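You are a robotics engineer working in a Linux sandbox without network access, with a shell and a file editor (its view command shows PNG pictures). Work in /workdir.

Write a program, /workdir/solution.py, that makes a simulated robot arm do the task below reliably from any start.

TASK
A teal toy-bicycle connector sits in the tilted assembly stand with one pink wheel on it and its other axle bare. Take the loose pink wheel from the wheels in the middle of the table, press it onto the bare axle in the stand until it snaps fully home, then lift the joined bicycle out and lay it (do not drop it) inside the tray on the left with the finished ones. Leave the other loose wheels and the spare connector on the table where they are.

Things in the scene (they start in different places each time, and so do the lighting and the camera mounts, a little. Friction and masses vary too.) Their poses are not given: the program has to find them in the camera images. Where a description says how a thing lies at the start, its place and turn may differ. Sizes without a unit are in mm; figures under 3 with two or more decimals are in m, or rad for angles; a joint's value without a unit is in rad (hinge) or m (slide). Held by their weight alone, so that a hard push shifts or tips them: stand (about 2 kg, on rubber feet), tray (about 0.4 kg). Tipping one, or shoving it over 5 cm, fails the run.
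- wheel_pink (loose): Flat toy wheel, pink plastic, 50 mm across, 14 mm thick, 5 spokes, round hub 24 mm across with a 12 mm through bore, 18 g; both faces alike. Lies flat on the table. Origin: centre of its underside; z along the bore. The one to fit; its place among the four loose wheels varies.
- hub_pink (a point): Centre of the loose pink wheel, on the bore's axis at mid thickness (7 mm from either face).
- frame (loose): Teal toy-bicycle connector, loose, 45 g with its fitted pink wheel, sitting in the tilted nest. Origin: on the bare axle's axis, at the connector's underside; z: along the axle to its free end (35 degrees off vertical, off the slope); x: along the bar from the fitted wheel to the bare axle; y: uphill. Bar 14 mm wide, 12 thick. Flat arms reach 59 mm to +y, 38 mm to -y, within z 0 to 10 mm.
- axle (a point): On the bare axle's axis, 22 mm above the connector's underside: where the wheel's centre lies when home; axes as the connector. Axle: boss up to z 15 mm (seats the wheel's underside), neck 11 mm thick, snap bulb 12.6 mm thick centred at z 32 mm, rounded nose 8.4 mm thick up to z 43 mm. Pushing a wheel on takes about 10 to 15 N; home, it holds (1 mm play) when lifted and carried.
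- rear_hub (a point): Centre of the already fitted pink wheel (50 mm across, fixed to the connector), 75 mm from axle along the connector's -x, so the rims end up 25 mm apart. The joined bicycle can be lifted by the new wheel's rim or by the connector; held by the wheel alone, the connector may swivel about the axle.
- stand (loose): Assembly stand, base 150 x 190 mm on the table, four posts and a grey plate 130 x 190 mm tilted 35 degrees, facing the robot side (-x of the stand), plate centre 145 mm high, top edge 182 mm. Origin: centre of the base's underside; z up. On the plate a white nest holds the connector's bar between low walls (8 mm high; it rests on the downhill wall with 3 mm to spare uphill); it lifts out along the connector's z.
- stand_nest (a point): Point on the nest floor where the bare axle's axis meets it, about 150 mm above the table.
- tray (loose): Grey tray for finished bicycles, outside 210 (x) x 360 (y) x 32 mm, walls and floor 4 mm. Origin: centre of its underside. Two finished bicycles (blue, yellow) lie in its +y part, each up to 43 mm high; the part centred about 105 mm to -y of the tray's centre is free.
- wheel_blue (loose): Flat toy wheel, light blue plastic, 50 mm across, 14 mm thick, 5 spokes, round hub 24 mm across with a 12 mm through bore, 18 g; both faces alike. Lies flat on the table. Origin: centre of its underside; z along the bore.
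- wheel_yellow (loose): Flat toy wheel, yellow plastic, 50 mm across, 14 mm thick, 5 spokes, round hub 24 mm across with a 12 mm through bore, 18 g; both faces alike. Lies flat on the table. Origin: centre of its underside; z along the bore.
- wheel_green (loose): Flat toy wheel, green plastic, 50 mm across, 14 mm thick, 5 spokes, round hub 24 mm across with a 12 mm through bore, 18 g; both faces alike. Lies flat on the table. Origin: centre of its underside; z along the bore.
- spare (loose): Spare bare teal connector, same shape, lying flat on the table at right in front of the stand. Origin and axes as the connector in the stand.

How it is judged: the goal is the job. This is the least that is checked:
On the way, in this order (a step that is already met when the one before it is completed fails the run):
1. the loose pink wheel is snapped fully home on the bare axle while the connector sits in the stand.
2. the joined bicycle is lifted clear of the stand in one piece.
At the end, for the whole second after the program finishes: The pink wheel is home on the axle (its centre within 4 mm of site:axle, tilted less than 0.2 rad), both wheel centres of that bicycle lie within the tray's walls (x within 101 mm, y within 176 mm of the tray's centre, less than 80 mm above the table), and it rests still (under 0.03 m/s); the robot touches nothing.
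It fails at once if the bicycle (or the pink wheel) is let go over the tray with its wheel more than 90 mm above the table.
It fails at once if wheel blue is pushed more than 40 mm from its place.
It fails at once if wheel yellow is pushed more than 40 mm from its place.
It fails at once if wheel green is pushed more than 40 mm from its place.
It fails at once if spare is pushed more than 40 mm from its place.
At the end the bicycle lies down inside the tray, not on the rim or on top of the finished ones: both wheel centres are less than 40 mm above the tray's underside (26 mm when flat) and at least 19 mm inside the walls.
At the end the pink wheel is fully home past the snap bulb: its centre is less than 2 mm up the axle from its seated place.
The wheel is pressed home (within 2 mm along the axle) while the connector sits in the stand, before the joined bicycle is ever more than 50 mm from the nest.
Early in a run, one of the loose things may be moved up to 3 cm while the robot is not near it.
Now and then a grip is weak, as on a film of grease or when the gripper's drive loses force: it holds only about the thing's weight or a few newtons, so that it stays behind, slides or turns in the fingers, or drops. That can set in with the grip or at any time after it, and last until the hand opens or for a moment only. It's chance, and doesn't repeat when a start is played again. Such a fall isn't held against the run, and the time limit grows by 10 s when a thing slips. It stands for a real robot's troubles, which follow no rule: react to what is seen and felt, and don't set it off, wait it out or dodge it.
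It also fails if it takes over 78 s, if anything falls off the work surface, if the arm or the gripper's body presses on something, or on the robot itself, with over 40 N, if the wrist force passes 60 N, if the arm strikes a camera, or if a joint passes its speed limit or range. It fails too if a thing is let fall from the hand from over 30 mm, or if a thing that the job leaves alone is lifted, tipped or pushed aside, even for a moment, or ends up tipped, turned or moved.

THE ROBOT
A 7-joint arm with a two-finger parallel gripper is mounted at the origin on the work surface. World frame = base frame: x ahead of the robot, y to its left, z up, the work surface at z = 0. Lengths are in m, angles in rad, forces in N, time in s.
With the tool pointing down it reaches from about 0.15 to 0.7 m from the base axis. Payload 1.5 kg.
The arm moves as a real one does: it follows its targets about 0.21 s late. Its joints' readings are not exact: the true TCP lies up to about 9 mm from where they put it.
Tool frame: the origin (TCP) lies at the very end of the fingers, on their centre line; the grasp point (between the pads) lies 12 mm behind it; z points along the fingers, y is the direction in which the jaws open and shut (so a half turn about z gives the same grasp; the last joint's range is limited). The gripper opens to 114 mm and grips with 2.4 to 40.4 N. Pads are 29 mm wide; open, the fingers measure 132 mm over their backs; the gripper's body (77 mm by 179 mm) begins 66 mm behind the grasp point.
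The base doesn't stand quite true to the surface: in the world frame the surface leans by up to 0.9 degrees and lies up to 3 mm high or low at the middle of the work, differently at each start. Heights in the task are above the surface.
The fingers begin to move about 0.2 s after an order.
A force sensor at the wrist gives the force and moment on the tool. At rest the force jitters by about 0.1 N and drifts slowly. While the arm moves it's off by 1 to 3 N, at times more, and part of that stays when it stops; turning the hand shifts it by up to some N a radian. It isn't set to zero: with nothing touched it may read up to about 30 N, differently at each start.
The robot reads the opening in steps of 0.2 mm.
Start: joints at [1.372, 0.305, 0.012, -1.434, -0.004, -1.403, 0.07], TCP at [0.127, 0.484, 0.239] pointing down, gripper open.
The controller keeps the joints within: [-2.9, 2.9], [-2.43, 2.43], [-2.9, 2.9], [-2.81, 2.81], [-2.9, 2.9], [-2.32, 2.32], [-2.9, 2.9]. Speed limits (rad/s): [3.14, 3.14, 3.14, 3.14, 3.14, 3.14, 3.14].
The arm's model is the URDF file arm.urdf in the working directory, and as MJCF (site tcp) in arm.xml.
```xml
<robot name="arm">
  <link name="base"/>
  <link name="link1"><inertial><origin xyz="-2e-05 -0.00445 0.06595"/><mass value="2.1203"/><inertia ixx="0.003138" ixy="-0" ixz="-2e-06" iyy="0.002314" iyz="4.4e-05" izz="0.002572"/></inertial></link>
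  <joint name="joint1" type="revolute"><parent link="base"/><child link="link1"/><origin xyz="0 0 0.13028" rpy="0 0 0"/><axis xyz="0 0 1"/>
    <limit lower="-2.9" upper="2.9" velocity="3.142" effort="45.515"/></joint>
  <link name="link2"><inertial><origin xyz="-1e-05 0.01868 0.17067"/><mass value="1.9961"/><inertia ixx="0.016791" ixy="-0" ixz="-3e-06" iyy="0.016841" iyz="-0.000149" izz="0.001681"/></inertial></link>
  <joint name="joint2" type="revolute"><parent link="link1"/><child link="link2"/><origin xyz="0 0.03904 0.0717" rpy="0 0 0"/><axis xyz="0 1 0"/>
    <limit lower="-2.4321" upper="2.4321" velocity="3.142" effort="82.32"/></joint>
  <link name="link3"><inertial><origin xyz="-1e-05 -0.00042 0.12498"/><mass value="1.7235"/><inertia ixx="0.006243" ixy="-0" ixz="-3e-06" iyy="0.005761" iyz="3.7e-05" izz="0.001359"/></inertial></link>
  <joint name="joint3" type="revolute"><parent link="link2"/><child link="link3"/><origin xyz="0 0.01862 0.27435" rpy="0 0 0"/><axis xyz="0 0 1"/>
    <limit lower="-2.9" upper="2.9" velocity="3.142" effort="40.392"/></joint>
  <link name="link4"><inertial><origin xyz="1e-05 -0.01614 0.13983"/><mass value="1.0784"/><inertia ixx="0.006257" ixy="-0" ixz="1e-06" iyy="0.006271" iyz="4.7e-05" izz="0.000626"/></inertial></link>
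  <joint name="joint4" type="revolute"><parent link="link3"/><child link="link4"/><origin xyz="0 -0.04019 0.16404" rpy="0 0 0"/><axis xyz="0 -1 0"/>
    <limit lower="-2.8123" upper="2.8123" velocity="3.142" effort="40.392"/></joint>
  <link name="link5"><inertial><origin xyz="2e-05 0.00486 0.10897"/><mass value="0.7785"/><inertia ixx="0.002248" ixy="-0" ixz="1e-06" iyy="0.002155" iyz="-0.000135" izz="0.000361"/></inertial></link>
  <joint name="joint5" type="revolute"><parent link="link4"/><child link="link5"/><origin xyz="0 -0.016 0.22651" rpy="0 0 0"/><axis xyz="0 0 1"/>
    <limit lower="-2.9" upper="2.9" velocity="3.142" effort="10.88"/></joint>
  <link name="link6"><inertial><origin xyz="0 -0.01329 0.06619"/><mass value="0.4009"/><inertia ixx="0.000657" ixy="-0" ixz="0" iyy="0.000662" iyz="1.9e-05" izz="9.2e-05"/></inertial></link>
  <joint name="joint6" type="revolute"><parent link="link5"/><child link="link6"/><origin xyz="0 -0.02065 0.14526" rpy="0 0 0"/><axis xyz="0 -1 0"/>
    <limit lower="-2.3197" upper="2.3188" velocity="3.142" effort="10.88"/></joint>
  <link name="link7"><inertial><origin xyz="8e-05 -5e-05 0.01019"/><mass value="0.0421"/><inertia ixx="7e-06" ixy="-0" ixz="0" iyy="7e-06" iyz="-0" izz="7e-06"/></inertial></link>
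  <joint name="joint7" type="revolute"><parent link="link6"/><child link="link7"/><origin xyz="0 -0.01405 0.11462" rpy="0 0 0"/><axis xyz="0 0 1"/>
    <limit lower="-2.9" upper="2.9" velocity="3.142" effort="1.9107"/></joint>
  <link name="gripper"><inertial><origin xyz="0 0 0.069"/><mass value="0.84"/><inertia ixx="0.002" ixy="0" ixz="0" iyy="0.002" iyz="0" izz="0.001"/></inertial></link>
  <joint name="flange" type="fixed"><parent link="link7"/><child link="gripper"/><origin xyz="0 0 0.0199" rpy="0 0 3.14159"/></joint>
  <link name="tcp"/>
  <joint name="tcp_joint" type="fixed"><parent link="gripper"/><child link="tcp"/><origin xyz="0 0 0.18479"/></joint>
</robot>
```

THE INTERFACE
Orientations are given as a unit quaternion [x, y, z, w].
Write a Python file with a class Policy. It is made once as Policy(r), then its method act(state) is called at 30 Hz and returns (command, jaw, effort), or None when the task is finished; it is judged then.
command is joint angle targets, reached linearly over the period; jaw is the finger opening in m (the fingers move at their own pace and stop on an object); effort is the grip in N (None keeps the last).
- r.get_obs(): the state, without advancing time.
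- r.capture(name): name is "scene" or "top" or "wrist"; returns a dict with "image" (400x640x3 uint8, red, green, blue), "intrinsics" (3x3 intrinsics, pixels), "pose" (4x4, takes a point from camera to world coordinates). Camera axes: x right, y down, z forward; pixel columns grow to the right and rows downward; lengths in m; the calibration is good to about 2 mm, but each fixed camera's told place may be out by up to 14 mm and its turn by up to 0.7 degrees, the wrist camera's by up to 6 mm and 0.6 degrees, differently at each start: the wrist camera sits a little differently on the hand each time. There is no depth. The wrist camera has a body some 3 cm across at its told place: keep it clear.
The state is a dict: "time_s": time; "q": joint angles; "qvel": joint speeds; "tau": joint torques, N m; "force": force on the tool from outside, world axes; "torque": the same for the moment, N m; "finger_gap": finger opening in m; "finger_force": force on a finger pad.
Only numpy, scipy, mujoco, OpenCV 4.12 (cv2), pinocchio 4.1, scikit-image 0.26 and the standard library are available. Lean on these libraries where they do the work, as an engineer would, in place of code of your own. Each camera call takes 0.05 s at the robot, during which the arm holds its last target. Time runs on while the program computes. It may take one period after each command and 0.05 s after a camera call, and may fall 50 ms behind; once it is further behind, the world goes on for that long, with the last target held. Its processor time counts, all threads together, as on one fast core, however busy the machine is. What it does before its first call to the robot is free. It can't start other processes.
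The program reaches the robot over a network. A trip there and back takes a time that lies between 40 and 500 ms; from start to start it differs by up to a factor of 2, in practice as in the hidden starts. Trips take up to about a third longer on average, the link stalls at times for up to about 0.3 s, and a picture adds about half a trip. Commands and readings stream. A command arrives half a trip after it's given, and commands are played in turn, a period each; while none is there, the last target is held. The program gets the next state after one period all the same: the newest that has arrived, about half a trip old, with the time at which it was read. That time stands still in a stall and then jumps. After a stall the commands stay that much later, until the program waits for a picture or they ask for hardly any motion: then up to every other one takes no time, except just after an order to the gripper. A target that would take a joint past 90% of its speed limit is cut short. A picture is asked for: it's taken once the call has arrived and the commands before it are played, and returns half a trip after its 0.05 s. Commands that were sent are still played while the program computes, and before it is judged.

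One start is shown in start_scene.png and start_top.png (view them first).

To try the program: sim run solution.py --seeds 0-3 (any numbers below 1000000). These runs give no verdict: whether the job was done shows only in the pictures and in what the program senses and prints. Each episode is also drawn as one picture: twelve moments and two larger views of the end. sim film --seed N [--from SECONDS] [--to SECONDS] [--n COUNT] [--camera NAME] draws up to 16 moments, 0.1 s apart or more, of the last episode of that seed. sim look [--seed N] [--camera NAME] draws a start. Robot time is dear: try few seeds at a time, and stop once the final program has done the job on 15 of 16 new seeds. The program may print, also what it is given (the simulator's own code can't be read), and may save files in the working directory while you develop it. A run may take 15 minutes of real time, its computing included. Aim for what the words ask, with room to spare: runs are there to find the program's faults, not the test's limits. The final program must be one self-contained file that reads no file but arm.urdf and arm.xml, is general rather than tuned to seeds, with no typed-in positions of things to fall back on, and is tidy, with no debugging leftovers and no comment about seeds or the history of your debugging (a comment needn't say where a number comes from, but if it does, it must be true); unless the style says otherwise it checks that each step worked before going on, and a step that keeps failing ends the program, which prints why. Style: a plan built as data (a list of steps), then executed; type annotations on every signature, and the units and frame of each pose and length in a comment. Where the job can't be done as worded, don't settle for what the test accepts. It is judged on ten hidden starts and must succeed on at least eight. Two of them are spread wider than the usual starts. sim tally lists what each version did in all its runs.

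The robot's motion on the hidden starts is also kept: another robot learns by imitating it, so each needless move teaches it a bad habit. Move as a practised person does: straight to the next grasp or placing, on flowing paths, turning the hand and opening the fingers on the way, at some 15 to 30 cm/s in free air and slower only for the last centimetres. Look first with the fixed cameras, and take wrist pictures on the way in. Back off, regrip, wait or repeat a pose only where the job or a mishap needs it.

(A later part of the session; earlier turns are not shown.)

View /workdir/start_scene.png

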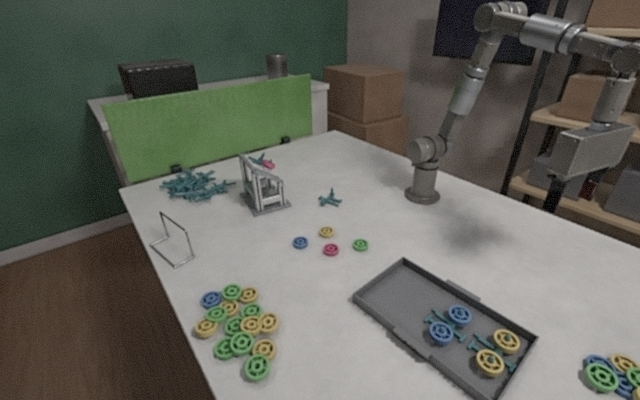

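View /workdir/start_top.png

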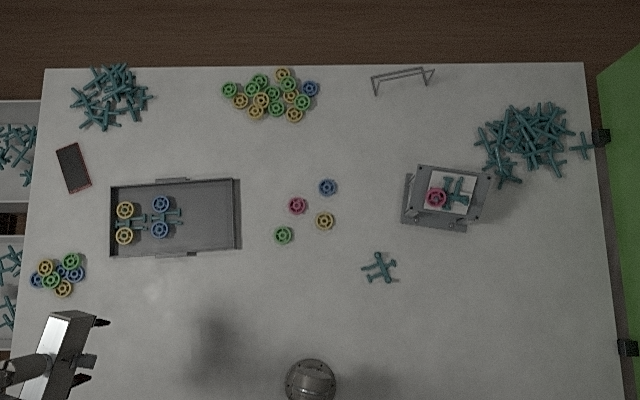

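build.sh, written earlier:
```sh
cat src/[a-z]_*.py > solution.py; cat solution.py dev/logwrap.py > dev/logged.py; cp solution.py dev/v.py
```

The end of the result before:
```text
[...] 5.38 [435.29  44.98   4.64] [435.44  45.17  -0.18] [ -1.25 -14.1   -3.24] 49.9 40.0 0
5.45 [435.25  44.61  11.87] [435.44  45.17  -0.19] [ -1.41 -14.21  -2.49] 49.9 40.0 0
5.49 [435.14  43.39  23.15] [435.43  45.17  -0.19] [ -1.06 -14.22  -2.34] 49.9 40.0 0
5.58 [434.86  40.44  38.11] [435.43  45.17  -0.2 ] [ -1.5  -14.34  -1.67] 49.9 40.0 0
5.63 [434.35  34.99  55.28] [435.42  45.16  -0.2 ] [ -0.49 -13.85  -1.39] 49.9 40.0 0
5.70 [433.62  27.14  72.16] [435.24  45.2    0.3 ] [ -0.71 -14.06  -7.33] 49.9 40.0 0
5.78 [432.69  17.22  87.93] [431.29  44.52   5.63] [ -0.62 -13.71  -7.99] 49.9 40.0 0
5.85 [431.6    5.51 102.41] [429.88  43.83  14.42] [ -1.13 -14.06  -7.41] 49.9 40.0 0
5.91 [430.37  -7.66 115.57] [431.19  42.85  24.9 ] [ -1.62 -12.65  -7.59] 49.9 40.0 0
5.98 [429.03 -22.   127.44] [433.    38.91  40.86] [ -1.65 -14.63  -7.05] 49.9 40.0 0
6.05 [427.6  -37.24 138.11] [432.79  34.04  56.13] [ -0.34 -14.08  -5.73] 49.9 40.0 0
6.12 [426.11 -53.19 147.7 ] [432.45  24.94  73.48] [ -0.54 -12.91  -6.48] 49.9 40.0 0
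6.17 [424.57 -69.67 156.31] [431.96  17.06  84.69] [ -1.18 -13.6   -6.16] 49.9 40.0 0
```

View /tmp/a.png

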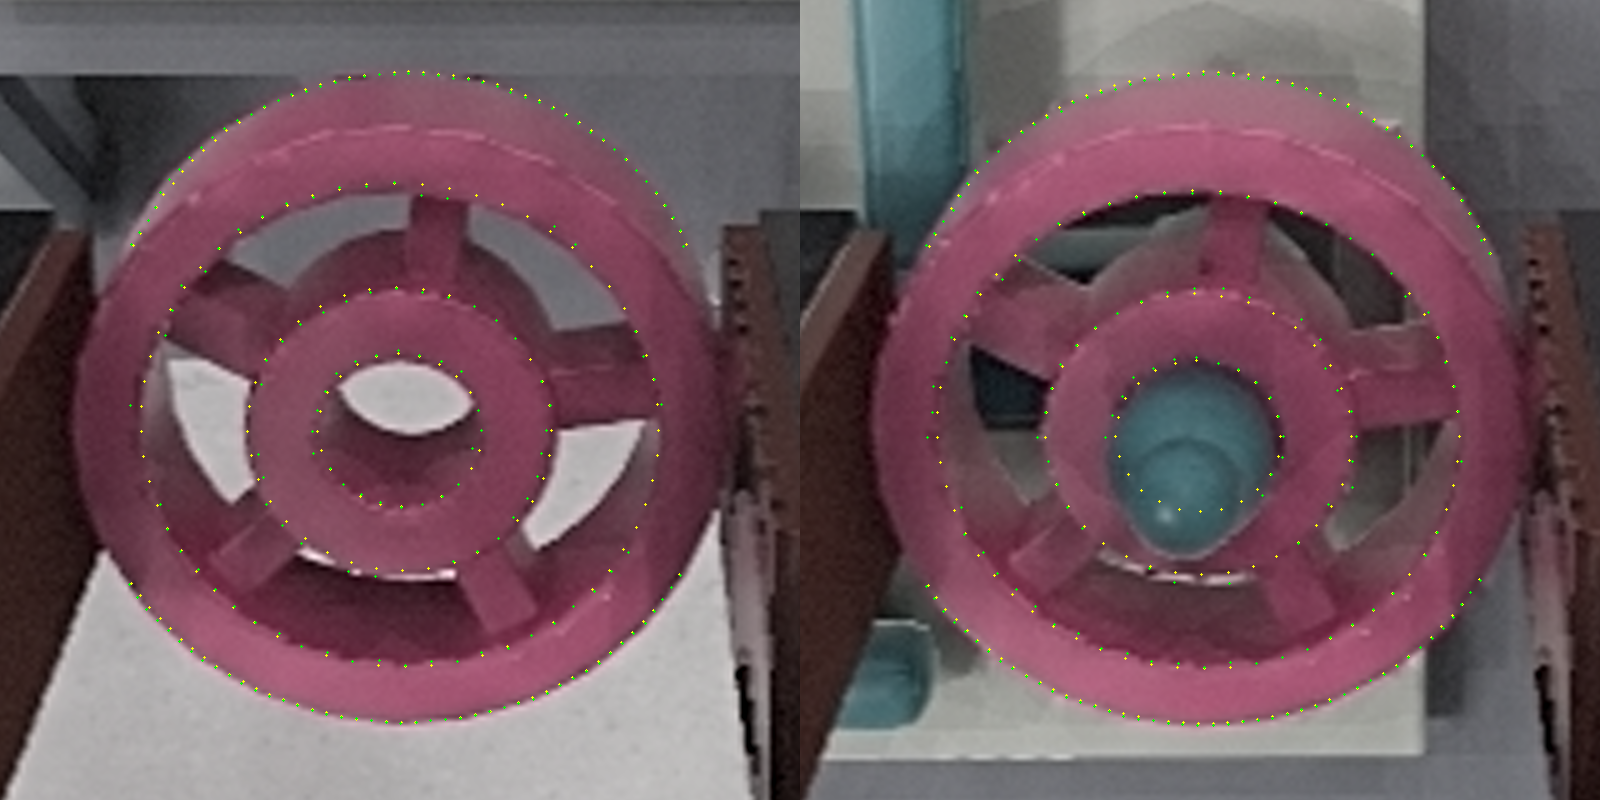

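```bash
cd /workdir; python - <<'E'
import re
def sub(f,a,b):
    s=open(f).read(); assert s.count(a)==1,(f,a,s.count(a)); open(f,'w').write(s.replace(a,b))
def between(f,a,b,new):
    s=open(f).read(); i=s.index(a); j=s.index(b,i); open(f,'w').write(s[:i]+new+s[j:])
A,B,C,D='src/a_head.py','src/b_shapes.py','src/c_vision.py','src/d_arm.py'
sub(A,"TRAY_FREE = np.array([0, -100, 0]) * MM  # tray frame: middle of the free floor","TRAY_FREE = np.array([0, -104, 0]) * MM  # tray frame: middle of the free floor\nREAR_HUB = np.array([-WHEELBASE, 0, SEAT_Z])         # connector frame\nBICYCLE_MIDDLE = np.array([-37.5, 10.5, 0]) * MM     # connector frame: middle of its footprint")
sub(A,'''    """Points (m) taken from the pose's own frame to its parent frame."""
    return points @ pose[:3, :3].T + pose[:3, 3]
''','''    """Points (m) taken from the pose's own frame to its parent frame."""
    return np.asarray(points) @ pose[:3, :3].T + pose[:3, 3]


def apply_each(poses: Array, points: Array) -> Array:
    """The same points (m) taken through each of a stack of poses."""
    return points @ poses[:, :3, :3].transpose(0, 2, 1) + poses[:, None, :3, 3]


def relative(frame: Array, pose: Array) -> Array:
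    """A pose expressed in a frame; both are given in the same parent frame."""
    return np.linalg.inv(frame) @ pose


def spins(degrees: Array, axis: str = "Z") -> Array:
    """A stack of pure rotations about an axis."""
    poses = np.tile(np.eye(4), (len(degrees), 1, 1))
    poses[:, :3, :3] = Rotation.from_euler(axis, np.reshape(degrees, (-1, 1)), degrees=True).as_matrix()
    return poses


def lean(pose: Array) -> float:
    """Angle (rad) between a pose's z axis and its parent frame's."""
    return float(np.arccos(np.clip(pose[2, 2], -1, 1)))
''')
between(B,"@dataclass(frozen=True)\nclass Shape","def circle",'''@dataclass(frozen=True)
class Shape:
    """What a camera sees of a thing, in the thing's own frame (m)."""
    solids: list[tuple[str, Array]]          # convex parts: colour, vertices
    marks: Array                             # sharp edges: point, direction, way to the darker side
    probes: list[tuple[str, Array, bool]]    # colour, points, whether they show that colour

    def __add__(self, other: Shape) -> Shape:
        return Shape(self.solids + other.solids, np.vstack([self.marks, other.marks]),
                     self.probes + other.probes)


''')
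between(B,"def wheel_shape","def connector_shape",'''def wheel_shape(colour: str, x: float = 0.0, z: float = 0.0) -> Shape:
    """A wheel centred at (x, 0, z) (mm): its visible outline and the rings on its upper face."""
    rings = [(19.75, -1, 60), (11.6, 1, 36)]  # radius (mm), darker side, number of points
    marks = [[(radius * out + (x, 0, z + 7)) * MM, np.cross((0, 0, 1), out), side * out]
             for radius, side, count in rings for out in circle(count)]
    rim = (22.3 * circle(16) + (x, 0, z + 7)) * MM
    beside = (32 * circle(16) + (x, 0, z)) * MM
    return Shape([(colour, disc(x, 24.6, (z - 7, z + 7)))], np.array(marks),
                 [(colour, rim, True), (colour, beside, False)])


''')
sub(B,'''    return Shape([("teal", part) for part in parts])''','''    arms = [(-24, 12), (-24, 20), (-24, 28), (-24, 36), (-24, 43), (-20, 50), (-20, 55), (-52, 24),
            (-52, 32), (-52, 40), (-59, 48), (-52, 48), (-45, 48), (-37.5, -12), (-37.5, -19),
            (-37.5, -26), (-44, -34), (-37.5, -34), (-31, -34), (-44, 0), (-37.5, 0), (-31, 0)]
    gaps = [(-38, 18), (-38, 30), (-10, 32), (-8, 45), (-66, 36), (-24, -22), (-51, -22),
            (-37.5, -46), (-45, 60)]
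    probes = [("teal", np.c_[points, np.full(len(points), 8)] * MM, shown)
              for points, shown in ((arms, True), (gaps, False))]
    return Shape([("teal", part) for part in parts], np.zeros((0, 3, 3)), probes)''')
sub(B,"marks * (1, -1, 1)]))","marks * (1, -1, 1)]), [])")
s=open(B).read(); s=s[:s.index("WHEEL = wheel_shape()")]+'''WHEEL = wheel_shape("pink")
BLUE_WHEEL = wheel_shape("blue")
HALF_BICYCLE = connector_shape() + wheel_shape("pink", -75, 22)
BICYCLE = HALF_BICYCLE + wheel_shape("pink", 0, 22)

# Tool frame (m): points over the hand's body and the wrist camera, and over the fingers.
HAND_BODY = np.vstack([block((-39, 0, 39), np.linspace(-90, 90, 7), (-78, -130, -185)),
                       block((60, 98), (-10, 30), (-145, -185))])
HAND = np.vstack([HAND_BODY, block((-25, 25), (-42, 0, 42), (3, -40))])


'''; open(B,'w').write(s)
sub(C,'''        return {"pink": pink, "teal": -pink, "dark"''','''        return {"pink": pink, "teal": -pink, "blue": rgb[..., 2] - rgb[..., 0] - 10,
                "dark"''')
between(C,"    def at_height","    def sample",'''    def on_plane(self, pixels: Array, plane: Array) -> Array:
        """World points (m) seen at pixels, given that they lie in the xy plane of a pose (world)."""
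        flat = (np.asarray(pixels) - self.intrinsics[:2, 2]) / self.intrinsics[0, 0]
        rays = flat @ self.pose[:3, :2].T + self.pose[:3, 2]
        reach = (plane[:3, 3] - self.pose[:3, 3]) @ plane[:3, 2] / (rays @ plane[:3, 2])
        return self.pose[:3, 3] + rays * reach[..., None]

''')
between(C,"HUES = ","def colour_edge",'''HUES = {"pink": (157, 175), "blue": (100, 118), "not pink": (12, 125)}  # OpenCV's 0 to 180


def colour_mask(picture: Picture, colour: str, hidden: Array | None) -> Array:
    low, high = HUES[colour]
    mask = cv2.inRange(picture.hsv, (low, 65, 35), (high, 255, 255))
    return mask if hidden is None else mask * (hidden == 0)


def find_wheels(picture: Picture, colour: str, plane: Array, hidden: Array | None = None) -> list[Array]:
    """Centres (world, m) of the patches of a colour that could be one or two wheels lying in the
    xy plane of a pose (world), the fullest first."""
    mask = colour_mask(picture, colour, hidden)
    mask = cv2.morphologyEx(mask, cv2.MORPH_CLOSE, np.ones((3, 3), np.uint8))
    found = []
    for contour in cv2.findContours(mask, cv2.RETR_EXTERNAL, cv2.CHAIN_APPROX_SIMPLE)[0]:
        pixel, radius = cv2.minEnclosingCircle(contour)
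        centre = picture.on_plane(pixel, plane)
        depth = (centre - picture.pose[:3, 3]) @ picture.pose[:3, 2]
        size = radius * depth / picture.intrinsics[0, 0] / WHEEL_RADIUS
        filled = cv2.contourArea(contour) / (np.pi * radius ** 2 + 1)
        if 0.6 < size < 3.0 and filled > 0.15:
            found.append((filled, centre))
    return [centre for _, centre in sorted(found, key=lambda patch: -patch[0])]


def find_clutter(picture: Picture, wheel: Array, hidden: Array | None = None) -> Array:
    """Points (world, m) of other coloured things close round a wheel's pose (world)."""
    pixels = np.argwhere(colour_mask(picture, "not pink", hidden))[:, ::-1]
    points = picture.on_plane(pixels, wheel)
    apart = np.linalg.norm(points - wheel[:3, 3], axis=1)
    points = points[(apart > WHEEL_RADIUS) & (apart < 0.07)]
    return points[::len(points) // 600 + 1]


def is_clear(mask: Array, pixels: Array) -> Array:
    """Which pixels lie inside the picture and outside the mask."""
    index = np.round(pixels).astype(int)
    inner = np.clip(index, 2, np.array(mask.shape[::-1]) - 3)
    return (index == inner).all(axis=-1) & (mask[inner[..., 1], inner[..., 0]] == 0)


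''')
sub(C,"    return np.where((peak > 7) & (peak >= np.maximum(left, right)), offsets, np.nan)","""    # The camera's sharpening puts a false edge beside every strong edge of the other sign.
    real = (peak > 7) & (peak >= np.maximum(left, right)) & (peak > -1.2 * rise.min(axis=1))
    return np.where(real, offsets, np.nan)""")
sub(C,"support = float((np.abs(offsets - jacobian @ step) < 1.0).sum() / len(good))","support = float((np.abs(offsets - jacobian @ step)[counted[good]] < 1.2).sum() / max(counted.sum(), 30))")
sub(C,"        good = np.isfinite(offsets)\n","        good = np.isfinite(offsets)\n        counted = noise == noise.max(initial=0)  # the outline if there is one, else the marks\n")
between(C,"def best_arms","def calibrate_wrist",'''def best_match(picture: Picture, shape: Shape, poses: Array, hidden: Array | None = None) -> Fit:
    """Of candidate poses (world), the one at which most of a shape's probes see the right colour."""
    if hidden is None:
        hidden = picture.cover([])
    score = np.zeros(len(poses))
    for colour, points, shown in shape.probes:
        pixels = picture.project(apply_each(poses, points))
        votes = np.tanh((picture.sample(colour, pixels) - 8) / 6) * is_clear(hidden, pixels)
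        score += votes.sum(axis=1) if shown else -votes.clip(0).sum(axis=1)
    count = sum(len(points) for _, points, shown in shape.probes if shown)
    return Fit(poses[score.argmax()], float(score.max() / count))


def find_connector(picture: Picture, hidden: Array | None = None) -> Array | None:
    """Rough pose (world) of the connector in the stand, found from its fitted wheel."""
    turned = spins(np.arange(-90, 60, 2)) @ NESTED @ pose_of(-REAR_HUB)
    level = shift(z=NEST_HEIGHT + SEAT_Z * np.cos(STAND_TILT))
    matches = [best_match(picture, HALF_BICYCLE, pose_of(centre) @ turned, hidden)
               for centre in find_wheels(picture, "pink", level, hidden)]
    best = max(matches, key=lambda match: match.support, default=None)
    return best.pose if best is not None and best.support > 0.3 else None


''')
between(A,"def nested(","\n\n\n",'''NESTED = turn("ZX", -np.pi / 2, STAND_TILT)  # connector in the world, for a stand facing -x''')
sub(C,"    seen = is_clear(picture.cover([]) if hidden is None else hidden, pixels.reshape(-1, 2))\n    seen = cv2.erode(seen.reshape(light.shape).astype","    seen = is_clear(picture.cover([]) if hidden is None else hidden, pixels)\n    seen = cv2.erode(seen.astype")
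sub(D,'''        limit[[0, -1]] =''','''        ways = np.diff(self.positions, axis=0) / lengths[:, None]
        bends = gaussian_filter1d(np.linalg.norm(np.gradient(ways, axis=0), axis=1) / lengths, 2.0)
        limit = np.minimum(limit, np.sqrt(ACCELERATION / (bends + 1e-6)))
        limit[[0, -1]] =''')
sub(D,"self.effort = 40.0 ","self.effort = GRIP ")
sub(D,"JOINT_MARGIN = 0.05 ","GRIP = 32.0                          # N\nJOINT_MARGIN = 0.05 ")
E
cat > src/e_job.py <<'E'
# ------------------------------------------------------------------------------------ the job

OPEN = 66 * MM                       # jaw opening round a wheel
GRIP_DEPTH = 4 * MM                  # the fingertips pass a wheel's mid plane by this
LOOK_HEIGHT = 0.10                   # m from a wheel to the fingertips for a picture of it
CARRY_HEIGHT = 0.14                  # m from the table to the fingertips on reaching the tray
AIM_Z = 60 * MM                      # connector frame: wheel's centre for the last look
PRESS_SPEED = 0.024                  # m/s
SEAT_FORCE = 16.0                    # N: more than the snap takes
PRESS_LIMIT = 30.0                   # N
TOUCH_FORCE = 3.0                    # N
NOMINAL_HOLD = shift(z=-GRIP_DEPTH) @ FLIP  # tool frame: a wheel gripped as planned
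# Connector frame: the wheel's turn on the axle.  It puts the jaws across the bar and the camera
# over it; the bicycle, which swings downhill once lifted, then hangs along the jaws' travel.
PRESS_TURN = turn("Z", np.pi)


class Job:
    """What is known about the scene, and the steps and recoveries that use it."""

    def __init__(self, arm: Arm) -> None:
        self.arm = arm
        self.table = 0.0                     # world z (m) of the table
        self.wheel = np.eye(4)               # world: the wheel to be picked up next
        self.connector = np.eye(4)           # world: the connector as it sits in the stand
        self.tray = np.eye(4)                # world
        self.held = NOMINAL_HOLD             # tool frame: the wheel in the fingers
        self.carried = np.eye(4)             # tool frame: the connector hanging from that wheel
        self.bicycle = np.eye(4)             # world: the connector where it was laid or found

    # -- what is felt and seen

    def lost_grip(self) -> bool:
        return not 44 * MM < self.arm.gap < 56 * MM

    def hand_mask(self, picture: Picture, with_wheel: bool = False) -> Array:
        """Pixels of a wrist picture that the fingers, and the held wheel, cover."""
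        bodies = finger_blocks(self.arm.gap) + [apply(self.held, disc(0, 26.5, (-7, 7)))] * with_wheel
        return picture.cover(apply(picture.tool, body) for body in bodies)

    def see_held_wheel(self, picture: Picture) -> None:
        """Measure where the wheel sits in the fingers."""
        hidden, spread = self.hand_mask(picture), [3 * MM, MM, 3 * MM, 0.01, 0.05, 1e-4]
        fit = fit_shape(picture, WHEEL, picture.tool @ self.held, spread, (5, 3, 2), hidden)
        if fit.support < 0.8:
            slid = [shift(x, 0, z) for x in np.arange(-16, 17, 2) * MM for z in np.arange(-28, 7, 2) * MM]
            poses = (np.array(slid)[:, None] @ spins(np.arange(-75, 76, 15), "Y")).reshape(-1, 4, 4)
            guess = best_match(picture, WHEEL, picture.tool @ poses @ FLIP, hidden).pose
            spread = [5 * MM, MM, 5 * MM, 0.01, 0.2, 1e-4]
            fit = fit_shape(picture, WHEEL, guess, spread, (8, 8, 5, 3, 2), hidden)
        if fit.support < 0.55:
            raise Mishap("the wheel is not seen in the fingers")
        self.held = relative(picture.tool, fit.pose)

    def see_connector(self, picture: Picture, search: bool) -> None:
        """Measure the pose of the connector in the stand, past the held wheel."""
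        hidden = self.hand_mask(picture, with_wheel=not self.lost_grip())
        guess = find_connector(picture, hidden) if search else self.connector
        if guess is not None:
            spread = [0.01] * 3 + [0.02, 0.02, 0.1] if search else [3 * MM] * 3 + [0.01] * 3
            reaches = (10, 8, 5, 3, 2) if search else (6, 3, 2)
            fit = fit_shape(picture, HALF_BICYCLE, guess, spread, reaches, hidden)
            if fit.support > 0.55:
                self.connector = fit.pose
                return
        raise Mishap("the connector is not seen in the stand")

    def on_axle(self, wheel: Array) -> float | None:
        """Connector z (m) of a wheel's pose (world), if that wheel is threaded on the bare axle."""
        x, y, z = relative(self.connector, wheel)[:3, 3]
        return z if np.hypot(x, y) < 4 * MM and z < NOSE_Z + 2 * MM else None

    # -- where the hand can go

    def stand_clearance(self, points: Array) -> Array:
        """Distance (m) of world points from the stand and what is in it; zero inside."""
        uphill = self.connector[:3, 1]
        base = pose_of(apply(self.connector, (-37.5 * MM, 15 * MM, 0))) @ turn("Z", heading(uphill))
        beside = np.abs(apply(np.linalg.inv(base), points)[..., :2]) - (75 * MM, 95 * MM)
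        above = np.maximum((points - self.connector[:3, 3]) @ self.connector[:3, 2] - NOSE_Z,
                           points[..., 2] - self.connector[2, 3] - 50 * MM)
        return np.sqrt((beside.clip(0) ** 2).sum(axis=-1) + above.clip(0) ** 2)

    def tool_on_axle(self, z: float, x: float = 0.0) -> Array:
        """Tool pose (world) that puts the held wheel at (x, 0, z) (m) in the connector frame."""
        return self.connector @ shift(x, 0, z) @ PRESS_TURN @ np.linalg.inv(self.held)

    def choose_grasp(self, wheel: Array, clutter: Array, yaw: float) -> tuple[Array, float]:
        """Tool pose (world) on the rim of a wheel (world) that keeps the fingers from clutter
        (world, m) and the hand from the stand, near a preferred yaw (rad); and the room left (m)."""
        yaws = np.degrees(yaw) + np.arange(-180, 180, 5)
        yaws = yaws[(np.abs(yaws - np.degrees(heading(wheel[:3, 3]))) < 145) & (np.abs(yaws) < 170)]
        grasps = wheel @ spins(yaws - np.degrees(heading(wheel[:3, 0]))) @ np.linalg.inv(NOMINAL_HOLD)
        rim = np.vstack([np.linspace(TRAY_HALF * a, TRAY_HALF * b, 40) for a, b in
                         [((1, 1), (1, -1)), ((1, -1), (-1, -1)), ((-1, -1), (-1, 1)), ((-1, 1), (1, 1))]])
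        near = np.vstack([clutter, apply(self.tray, np.c_[rim, np.zeros(len(rim))])])
        outside = np.abs(apply_each(np.linalg.inv(grasps), near)[..., :2]) - (15 * MM, OPEN / 2 + 9 * MM)
        fingers = np.linalg.norm(outside.clip(0), axis=-1).min(axis=1)
        on_stand = wheel[2, 3] > self.table + NEST_HEIGHT / 2
        stand = self.stand_clearance(apply_each(grasps, HAND_BODY if on_stand else HAND)).min(axis=1)
        tight = (1 - fingers / (14 * MM)).clip(0) ** 2 + (1 - stand / (45 * MM)).clip(0) ** 2
        best = np.argmin(12 * tight + np.abs(np.radians(yaws) - yaw))
        return grasps[best], float(min(fingers[best], stand[best]))

    def route_away(self, goal: Array, straight: float, turning: tuple[float, float]) -> Route:
        """Route that backs straight (m) out along the fingers and sweeps on to a goal (world) in
        the lowest arc that clears the stand."""
        start = self.arm.target
        out = apply(start, (0, 0, -straight))
        ends = self.stand_clearance(apply_each(np.array([start, goal]), HAND)).min()
        for arc in (0.10, 0.14, 0.18, 0.23, 0.28, 0.34):
            route = Route.through(start, [out, out, apply(start, (0, 0, -arc))], goal, turning)
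            swept = apply_each(route.poses(np.arange(0, len(route.positions), 4)), HAND)
            if self.stand_clearance(swept).min() >= min(0.03, 0.8 * ends):
                break
        return route

    def route_to_look(self, goal: Array) -> Route:
        """Route for the empty hand to a goal (world): direct if that is clear, else in an arc."""
        start = self.arm.target
        route = Route.through(start, [], goal, (0, 0.95))
        swept = apply_each(route.poses(np.arange(0, len(route.positions), 4)), HAND)
        low = start[2, 3] < self.table + 0.07 and distance(start, goal) > 0.13
        if not low and self.stand_clearance(swept).min() > 0.015:
            return route
        return self.route_away(goal, 0.02, (0.2, 0.95))

    # -- gripping

    def close_in(self, grasp: Array) -> Motion:
        """Come down along the fingers to a tool pose (world) and grip the wheel there."""
        arm = self.arm
        rest = arm.state["force"]
        corners = [apply(grasp, (0, 0, -back)) for back in (0.055, 0.025, 0.025)]
        blocked = yield from arm.follow(
            Route.through(arm.target, corners, grasp, (0, 0.65)), arrive=(12 * MM, 0.06),
            until=lambda: (rest - arm.state["force"]) @ grasp[:3, 2] > 10)
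        if blocked:
            raise Mishap("the fingers met something on the way down")
        yield from self.grip()

    def grip(self) -> Motion:
        arm = self.arm
        arm.jaw, arm.effort = 0.0, GRIP
        self.held = NOMINAL_HOLD
        yield from arm.wait(lambda: arm.gap < 44 * MM
                            or arm.gap < 53 * MM and arm.state["finger_force"] > GRIP / 3, 1.5)
        if self.lost_grip():
            raise Mishap("the fingers did not close on the wheel's rim")

    def release(self) -> Motion:
        arm = self.arm
        arm.jaw = OPEN
        if not (yield from arm.wait(lambda: arm.gap > 54 * MM, 2.5)):
            raise Mishap("the fingers did not open")

    # -- steps

    def survey(self) -> Motion:
        """Find the things with the top camera, and calibrate the wrist camera on the fingertips."""
        arm = self.arm
        yield
        top, wrist = arm.look("top"), arm.look("wrist")
        connector = find_connector(top)
        if connector is None:
            raise Mishap("the top camera does not see the connector in the stand")
        self.connector = connector
        loose = self.sightings(top, joined=False)
        if not loose:
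            raise Mishap("the top camera does not see a loose pink wheel")
        self.wheel = loose[0]
        middle = top.on_plane(top.intrinsics[:2, 2], np.eye(4))
        self.tray, contrast = find_tray(top, shift(middle[0], middle[1] + 0.4), 0.3,
                                        np.radians(np.arange(-36, 37, 3)), 5 * MM)
        if contrast < 0.08:
            raise Mishap("the top camera does not see the tray")
        arm.calibrate(wrist)

    def pick_wheel(self) -> Motion:
        """Go over the loose wheel, look at it and grip its rim."""
        arm = self.arm
        picture = yield from self.look_at_wheel()
        hidden = self.hand_mask(picture)
        seen = self.sightings(picture, joined=False)
        if not seen:
            raise Mishap("the wrist camera does not see the loose wheel")
        guess = min(seen, key=lambda pose: distance(pose, self.wheel))
        fit = fit_shape(picture, WHEEL, guess, [0.01] * 3 + [0.02, 0.02, 1e-4], (12, 8, 5, 3, 2), hidden)
        if fit.support < 0.6:
            fit = fit_shape(picture, WHEEL, guess, [0.02] * 3 + [0.4, 0.4, 1e-4],
                            (16, 16, 12, 8, 5, 3, 3, 2), hidden)
        if fit.support < 0.6:
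            raise Mishap("the loose wheel does not lie so that it can be gripped")
        self.wheel = fit.pose
        if lean(fit.pose) < 0.05 and abs(fit.pose[2, 3] - WHEEL_HALF) < 0.015:
            self.table = fit.pose[2, 3] - WHEEL_HALF
            self.wheel = pose_of(fit.pose[:3, 3])
        threaded = self.on_axle(self.wheel) is not None
        clutter = np.zeros((0, 3)) if threaded else find_clutter(picture, self.wheel, hidden)
        grasp, room = self.choose_grasp(self.wheel, clutter, heading(arm.target[:3, 0]))
        if room < MM:
            raise Mishap("there is no room for the fingers round the loose wheel")
        yield from self.close_in(grasp)

    def look_at_wheel(self) -> Motion:
        """Bring the open hand over the wheel to be picked up; returns a wrist picture."""
        arm = self.arm
        arm.jaw = OPEN
        grasp, _ = self.choose_grasp(self.wheel, self.clutter, heading(-self.connector[:3, 0]))
        yield from arm.follow(self.route_to_look(grasp @ shift(z=-LOOK_HEIGHT)))
        return arm.look("wrist")

    def line_up(self) -> Motion:
        """Carry the wheel to the stand and hold it in line with the axle, just off its nose."""
        arm = self.arm
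        if self.on_axle(arm.target @ self.held) is not None:
            return
        view = self.tool_on_axle(SEAT_Z + LOOK_HEIGHT, x=-20 * MM)
        if (yield from arm.follow(self.route_away(view, 15 * MM, (0.15, 0.95)), until=self.lost_grip)):
            raise Mishap("the wheel slipped out of the fingers")
        self.aim(search=True)
        corner = self.tool_on_axle(AIM_Z + 20 * MM)[:3, 3]
        yield from arm.follow(Route.through(arm.target, [corner], self.tool_on_axle(AIM_Z), (0, 0.85)),
                              speed=0.15, until=self.lost_grip)
        self.aim(search=False)

    def aim(self, search: bool) -> None:
        """Measure the held wheel and the connector in one wrist picture."""
        picture = self.arm.look("wrist")
        if self.lost_grip():
            raise Mishap("the wheel slipped out of the fingers")
        self.see_held_wheel(picture)
        if lean(self.held @ FLIP) > 0.45:
            raise Mishap("the wheel has turned in the fingers")
        self.see_connector(picture, search)

    def press(self) -> Motion:
        """Push the wheel down the axle until it stands on the boss under more than the snap's force."""
        arm = self.arm
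        rest, axis = arm.state["force"], self.connector[:3, 2]

        def push() -> float:
            return float((arm.state["force"] - rest) @ axis)

        def height(tool: Array) -> float:
            return float(relative(self.connector, tool @ self.held)[2, 3])

        def ended() -> bool:
            z = height(arm.tool)
            allowed = 6.0 if z > NOSE_Z + 2 * MM else SEAT_FORCE if z < SEAT_Z + 1.5 * MM else PRESS_LIMIT
            return push() > allowed or z < SEAT_Z - 3 * MM or self.lost_grip()

        # The arm gives under load, so it is sent a few millimetres beyond the seat.
        corner = self.tool_on_axle(height(arm.target) - 4 * MM)[:3, 3]
        stroke = Route.through(arm.target, [corner] * 2, self.tool_on_axle(SEAT_Z - 4 * MM), (0, 0.2))
        if not (yield from arm.follow(stroke, PRESS_SPEED, until=ended)):
            lean_on = Route.through(arm.target, [], self.tool_on_axle(SEAT_Z - 11 * MM))
            yield from arm.follow(lean_on, 0.004, until=ended)
        force, z = push(), height(arm.tool)
        if force > SEAT_FORCE and abs(z - SEAT_Z) < 2 * MM and not self.lost_grip():
            return
        yield from arm.follow(Route.through(arm.target, [], arm.tool), 0.05)
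        if force > SEAT_FORCE:
            self.aim(search=False)
            seat = self.on_axle(arm.target @ self.held)
            if seat is not None and seat < SEAT_Z + 1.5 * MM:
                return
        raise Mishap(f"the wheel did not seat ({force:.0f} N with the hand {(z - SEAT_Z) / MM:+.1f} mm off)")

    def carry(self) -> Motion:
        """Lift the bicycle out by the new wheel, bring it over the tray and see how it hangs."""
        arm = self.arm
        across = heading(self.tray[:3, 1])
        over = apply(self.tray, TRAY_FREE + (WHEELBASE / 2, 0, 0))
        view = hand_down((*over[:2], self.table + CARRY_HEIGHT), across)
        route = self.route_away(view, 25 * MM, (0.2, 0.85))
        if (yield from arm.follow(route, leave=(18 * MM, 0.1), until=self.lost_grip)):
            raise Mishap("the bicycle slipped out of the fingers")
        picture = arm.look("wrist")
        self.see_held_wheel(picture)
        hidden = self.hand_mask(picture, with_wheel=True)
        swivels = picture.tool @ self.held @ shift(z=-SEAT_Z) @ spins(np.arange(0, 360, 2))
        match = best_match(picture, HALF_BICYCLE, swivels, hidden)
        if match.support < 0.08:
            raise Mishap("the connector is not seen on the lifted wheel")
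        self.carried = relative(picture.tool, match.pose)
        hidden |= picture.cover(apply(match.pose, 1.1 * part) for _, part in HALF_BICYCLE.solids)
        self.see_tray(picture, hidden)
        print("swivel",np.degrees(heading(self.carried[:3,0])),match.support,self.held[:3,3]*1e3,np.degrees(lean(self.held@FLIP)))

    def see_tray(self, picture: Picture, hidden: Array) -> None:
        """Measure the tray's place from its outline and its height from a finished bicycle."""
        level, heights = self.table, []
        for centre in find_wheels(picture, "blue", shift(z=level + TRAY_WALL + SEAT_Z), hidden):
            if (np.abs(apply(np.linalg.inv(self.tray), centre)[:2]) < TRAY_HALF).all():
                fit = fit_shape(picture, BLUE_WHEEL, pose_of(centre), [8 * MM] * 3 + [0.02, 0.02, 1e-4],
                                hidden=hidden)
                heights += [fit.pose[2, 3] - TRAY_WALL - SEAT_Z] * (fit.support > 0.65)
        if heights and abs(np.mean(heights) - level) < 0.015:
            level = np.mean(heights)
        guess = shift(z=level - self.tray[2, 3]) @ self.tray
        tray, contrast = find_tray(picture, guess, 0.065, np.radians(np.arange(-9, 10, 1.5)), 3 * MM, hidden)
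        print("tray",guess[:3,3]*1e3,tray[:3,3]*1e3,np.degrees([heading(guess[:3,0]),heading(tray[:3,0])]),contrast,np.array(heights)*1e3,self.table)
        if contrast < 0.04:
            raise Mishap("the wrist camera does not see the tray")
        self.tray = tray

    def lay(self) -> Motion:
        """Lower the bicycle, bar across the tray, until it stands on the floor, and let go."""
        arm = self.arm
        start = arm.target
        bar = heading((start @ self.carried)[:3, 0])
        twist = (heading(self.tray[:3, 0]) - bar + np.pi / 2) % np.pi - np.pi / 2
        self.bicycle = pose_of(apply(self.tray, TRAY_FREE + (0, 0, TRAY_WALL))) \
            @ turn("Z", bar + twist) @ pose_of(-BICYCLE_MIDDLE)
        hand = hand_down((0, 0, 0), heading(start[:3, 0]) + twist)
        goal = pose_of(apply(self.bicycle, (0, 0, SEAT_Z)) - apply(hand, self.held[:3, 3])) @ hand
        corners = [goal[:3, 3] + (0, 0, up) for up in (0.085, 0.05, 0.05)]
        route = Route.through(start, corners, shift(z=-2 * MM) @ goal, (0, 0.55))
        rest = arm.state["force"][2]
        if (yield from arm.follow(route, arrive=(14 * MM, 0.045),
                                  until=lambda: self.lost_grip() or arm.state["force"][2] - rest > 8)):
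            raise Mishap("the bicycle slipped or met something on the way down")
        rest = arm.state["force"][2]

        def landed() -> bool:
            return arm.state["force"][2] - rest > TOUCH_FORCE or self.lost_grip()

        if not (yield from arm.wait(landed, 0.6)):
            yield from arm.follow(Route.through(arm.target, [], shift(z=-12 * MM) @ goal), 0.01, until=landed)
        print("landed",(arm.tool[2,3]-goal[2,3])*1e3,arm.state["force"][2]-rest,np.degrees(twist))
        arm.jaw = OPEN
        yield from arm.follow(Route.through(arm.target, [], shift(z=arm.tool[2, 3] - arm.target[2, 3]) @ arm.target), 0.05)
        yield from self.release()

    def confirm(self) -> Motion:
        """Raise the hand and see that the whole bicycle lies in the tray."""
        arm = self.arm
        if arm.target[2, 3] < self.table + LOOK_HEIGHT:
            goal = arm.target @ shift(z=-LOOK_HEIGHT)
            yield from arm.follow(Route.through(arm.target, [], goal), leave=(10 * MM, 0.1))
        picture = arm.look("wrist")
        found = self.see_bicycle(picture)
        if found is None:
            raise Mishap("the bicycle is not seen where it was laid")
        self.bicycle = found
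        print("final",apply(relative(self.tray,found),np.array([(0,0,SEAT_Z),REAR_HUB]))*1e3,np.degrees(lean(found)))
        if not self.in_tray(found):
            raise Mishap("the bicycle does not lie flat inside the tray")

    def in_tray(self, bicycle: Array) -> bool:
        """Whether a connector pose (world) has both wheels down on the tray's floor."""
        hubs = apply(relative(self.tray, bicycle), [(0, 0, SEAT_Z), REAR_HUB])
        inside = np.abs(hubs[:, :2]) < TRAY_HALF - TRAY_WALL - 22 * MM
        return bool(inside.all() and (hubs[:, 2] < TRAY_WALL + SEAT_Z + 7 * MM).all())

    def see_bicycle(self, picture: Picture) -> Array | None:
        """Pose (world) of the joined bicycle's connector in a wrist picture."""
        hidden, best = self.hand_mask(picture), Fit(np.eye(4), 0.5)
        turns = spins(np.arange(0, 360, 3))
        about = np.concatenate([turns @ shift(x, 0, -SEAT_Z) for x in (0, WHEELBASE)])
        matches = [best_match(picture, BICYCLE, wheel @ about, hidden)
                   for wheel in self.sightings(picture, joined=True)]
        for match in sorted(matches, key=lambda match: -match.support)[:2]:
            fit = fit_shape(picture, BICYCLE, match.pose, [0.015] * 3 + [0.15] * 3, (12, 8, 5, 3, 2), hidden)
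            best = max(best, fit, key=lambda fit: fit.support)
            if best.support > 0.7:
                break
        print("bike",best.support,[m.support for m in matches])
        return best.pose if best.support > 0.5 else None

    def sightings(self, picture: Picture, joined: bool) -> list[Array]:
        """Rough poses (world) of the pink wheels in a picture, on the stand's plate or on the
        table; until the bicycle is joined, the connector's own wheel is left out."""
        hidden = None if picture.tool is None else self.hand_mask(picture)
        level = shift(z=self.table + (SEAT_Z if joined else WHEEL_HALF))
        plate = self.connector @ shift(z=SEAT_Z)
        poses = []
        for centre in find_wheels(picture, "pink", level, hidden):
            x, y, _ = apply(np.linalg.inv(plate), picture.on_plane(picture.project(centre), plate))
            if not joined and np.hypot(x + WHEELBASE, y) < 35 * MM:
                continue
            if abs(x + WHEELBASE / 2) < 0.10 and abs(y) < 0.08:
                poses.append(plate @ shift(x, y) @ PRESS_TURN)
            elif 0.15 < np.hypot(*centre[:2]) < 0.75:
                poses.append(pose_of(centre))
        return poses

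    def retry(self) -> Motion:
        return None
        yield


E
cat > src/f_plan.py <<'E'
# ------------------------------------------------------------------------------------ the plan

@dataclass(frozen=True)
class Step:
    name: str
    run: Callable[[Job], Motion]             # raises Mishap if the step did not work
    recover: Callable[[Job], Motion] | None  # returns the name of the step to go on with
    attempts: int = 4


PLAN = [
    Step("survey", Job.survey, None),
    Step("pick wheel", Job.pick_wheel, None,1),
    Step("line up", Job.line_up, None,1),
    Step("press", Job.press, None,1),
    Step("carry", Job.carry, None,1),
    Step("lay", Job.lay, None,1),
    Step("confirm", Job.confirm, None,1),
]


def execute(plan: Sequence[Step], job: Job) -> Motion:
    """Run the steps in order, recovering from mishaps until a step has used up its attempts."""
    names = [step.name for step in plan]
    failures: Counter[str] = Counter()
    index, recovering = 0, False
    while index < len(plan):
        step = plan[index]
        try:
            if recovering:
                index = names.index((yield from step.recover(job)))
            else:
                yield from step.run(job)
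                print(f"{job.arm.state['time_s']:5.1f} s  {step.name}: done")
                index += 1
            recovering = False
        except Mishap as mishap:
            print(f"{job.arm.state['time_s']:5.1f} s  {step.name}: {mishap}")
            failures[step.name] += 1
            if failures[step.name] >= step.attempts:
                print(f"Stopped: '{step.name}' keeps failing, last because {mishap}.")
                return
            recovering = step.recover is not None


class Policy:
    def __init__(self, r: Any) -> None:
        self.arm = Arm(r)
        self.job = Job(self.arm)
        self.progress = execute(PLAN, self.job)

    def act(self, state: dict[str, Any]) -> tuple[Array, float, float] | None:
        """One control period: joint targets (rad), jaw opening (m) and grip (N), or None when done."""
        if not self.arm.state:
            self.arm.joints = np.array(state["q"])
        self.arm.state = state
        try:
            next(self.progress)
        except StopIteration:
            return None
        return self.arm.joints, self.arm.jaw, self.arm.effort
E
python - <<'E'
def sub(f,a,b):
    s=open(f).read(); assert s.count(a)==1,(f,a,s.count(a)); open(f,'w').write(s.replace(a,b))
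sub('src/d_arm.py','''        return Picture(shot["image"], shot["intrinsics"], tool @ self.mount, tool)
''','''        return Picture(shot["image"], shot["intrinsics"], tool @ self.mount, tool)

    def calibrate(self) -> None:
        """Find the wrist camera's place on the hand, with the arm at rest and the fingers open."""
        shot = self.robot.capture("wrist")
        self.state = self.robot.get_obs()
        mount = calibrate_wrist(Picture(shot["image"], shot["intrinsics"], shot["pose"], self.tool), self.gap)
        if mount is None:
            raise Mishap("the wrist camera does not see the fingertips")
        self.told_mount, self.mount = relative(self.tool, shot["pose"]), mount
''')
J='src/e_job.py'
sub(J,'top, wrist = arm.look("top"), arm.look("wrist")','top = arm.look("top")')
sub(J,'arm.calibrate(wrist)','arm.calibrate()')
sub(J,"        self.wheel = loose[0]\n","        self.wheel = loose[0]\n        self.clutter = find_clutter(top, self.wheel)\n")
sub(J,"        self.connector = np.eye(4)  ","        self.clutter = np.zeros((0, 3))      # world (m): points of other things round it\n        self.connector = np.eye(4)  ")
E
sh build.sh
cat > dev/t3.py <<'E'
from show import *
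import time
S=[pickle.load(open(f,'rb')) for f in sorted(glob.glob('data/start*'))]
c=S[1]['top']
for k in list(range(1,7))+[0]:
    im=cv2.imread(f'pics/look_{k}.png' if k else 'start_top.png')[...,::-1].copy()
    p=Picture(im,c['intrinsics'],c['pose']);j=Job(Arm(None));j.connector=find_connector(p)
    sup=best_match(p,HALF_BICYCLE,j.connector[None]).support
    w=j.sightings(p,False);middle=p.on_plane(p.intrinsics[:2,2],np.eye(4))
    t=time.time();j.tray,sc=find_tray(p,shift(middle[0],middle[1]+.4),.3,np.radians(np.arange(-36,37,3)),.005);t=time.time()-t
    g,room=j.choose_grasp(w[0],find_clutter(p,w[0]),heading(-j.connector[:3,0]))
    print(k,j.connector[:3,3]*1e3,round(np.degrees(heading(j.connector[:3,1]))),round(sup,2),[x[:3,3]*1e3 for x in w],j.tray[:3,3]*1e3,round(np.degrees(heading(j.tray[:3,0]))),round(sc,2),round(t,2),round(np.degrees(heading(g[:3,0]))),round(room*1e3))
E
python dev/t3.py
```

```text
1 [ 474.6 -410.9  150. ] -2 0.84 [array([427. ,  58.1,   7. ])] [523.3 455.3   0. ] 3 0.28 0.24 88 197
2 [ 523.  -286.1  150. ] -32 0.76 [array([ 460.8, -103.1,    7. ])] [498.3 370.3   0. ] -3 0.23 0.23 128 40
3 [ 574.7 -332.1  150. ] -10 0.76 [array([499.8,  -8.3,   7. ])] [418.3 370.3   0. ] -6 0.19 0.26 80 21
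4 [ 526.9 -271.2  150. ] -46 0.79 [array([640.7,  46. ,   7. ])] [448.3 340.3   0. ] -3 0.31 0.27 44 35
5 [ 498.1 -261.6  150. ] -18 0.85 [array([526.9,  58.5,   7. ])] [423.3 445.3   0. ] 0 0.23 0.22 72 48
6 [ 499.7 -365.8  150. ] -26 0.57 [array([529.3, -95. ,   7. ])] [548.3 420.3   0. ] -9 0.29 0.24 64 85
0 [ 460.3 -407.7  150. ] -10 0.76 [array([484.5,  37. ,   7. ])] [463.3 395.3   0. ] 3 0.23 0.23 80 155
```

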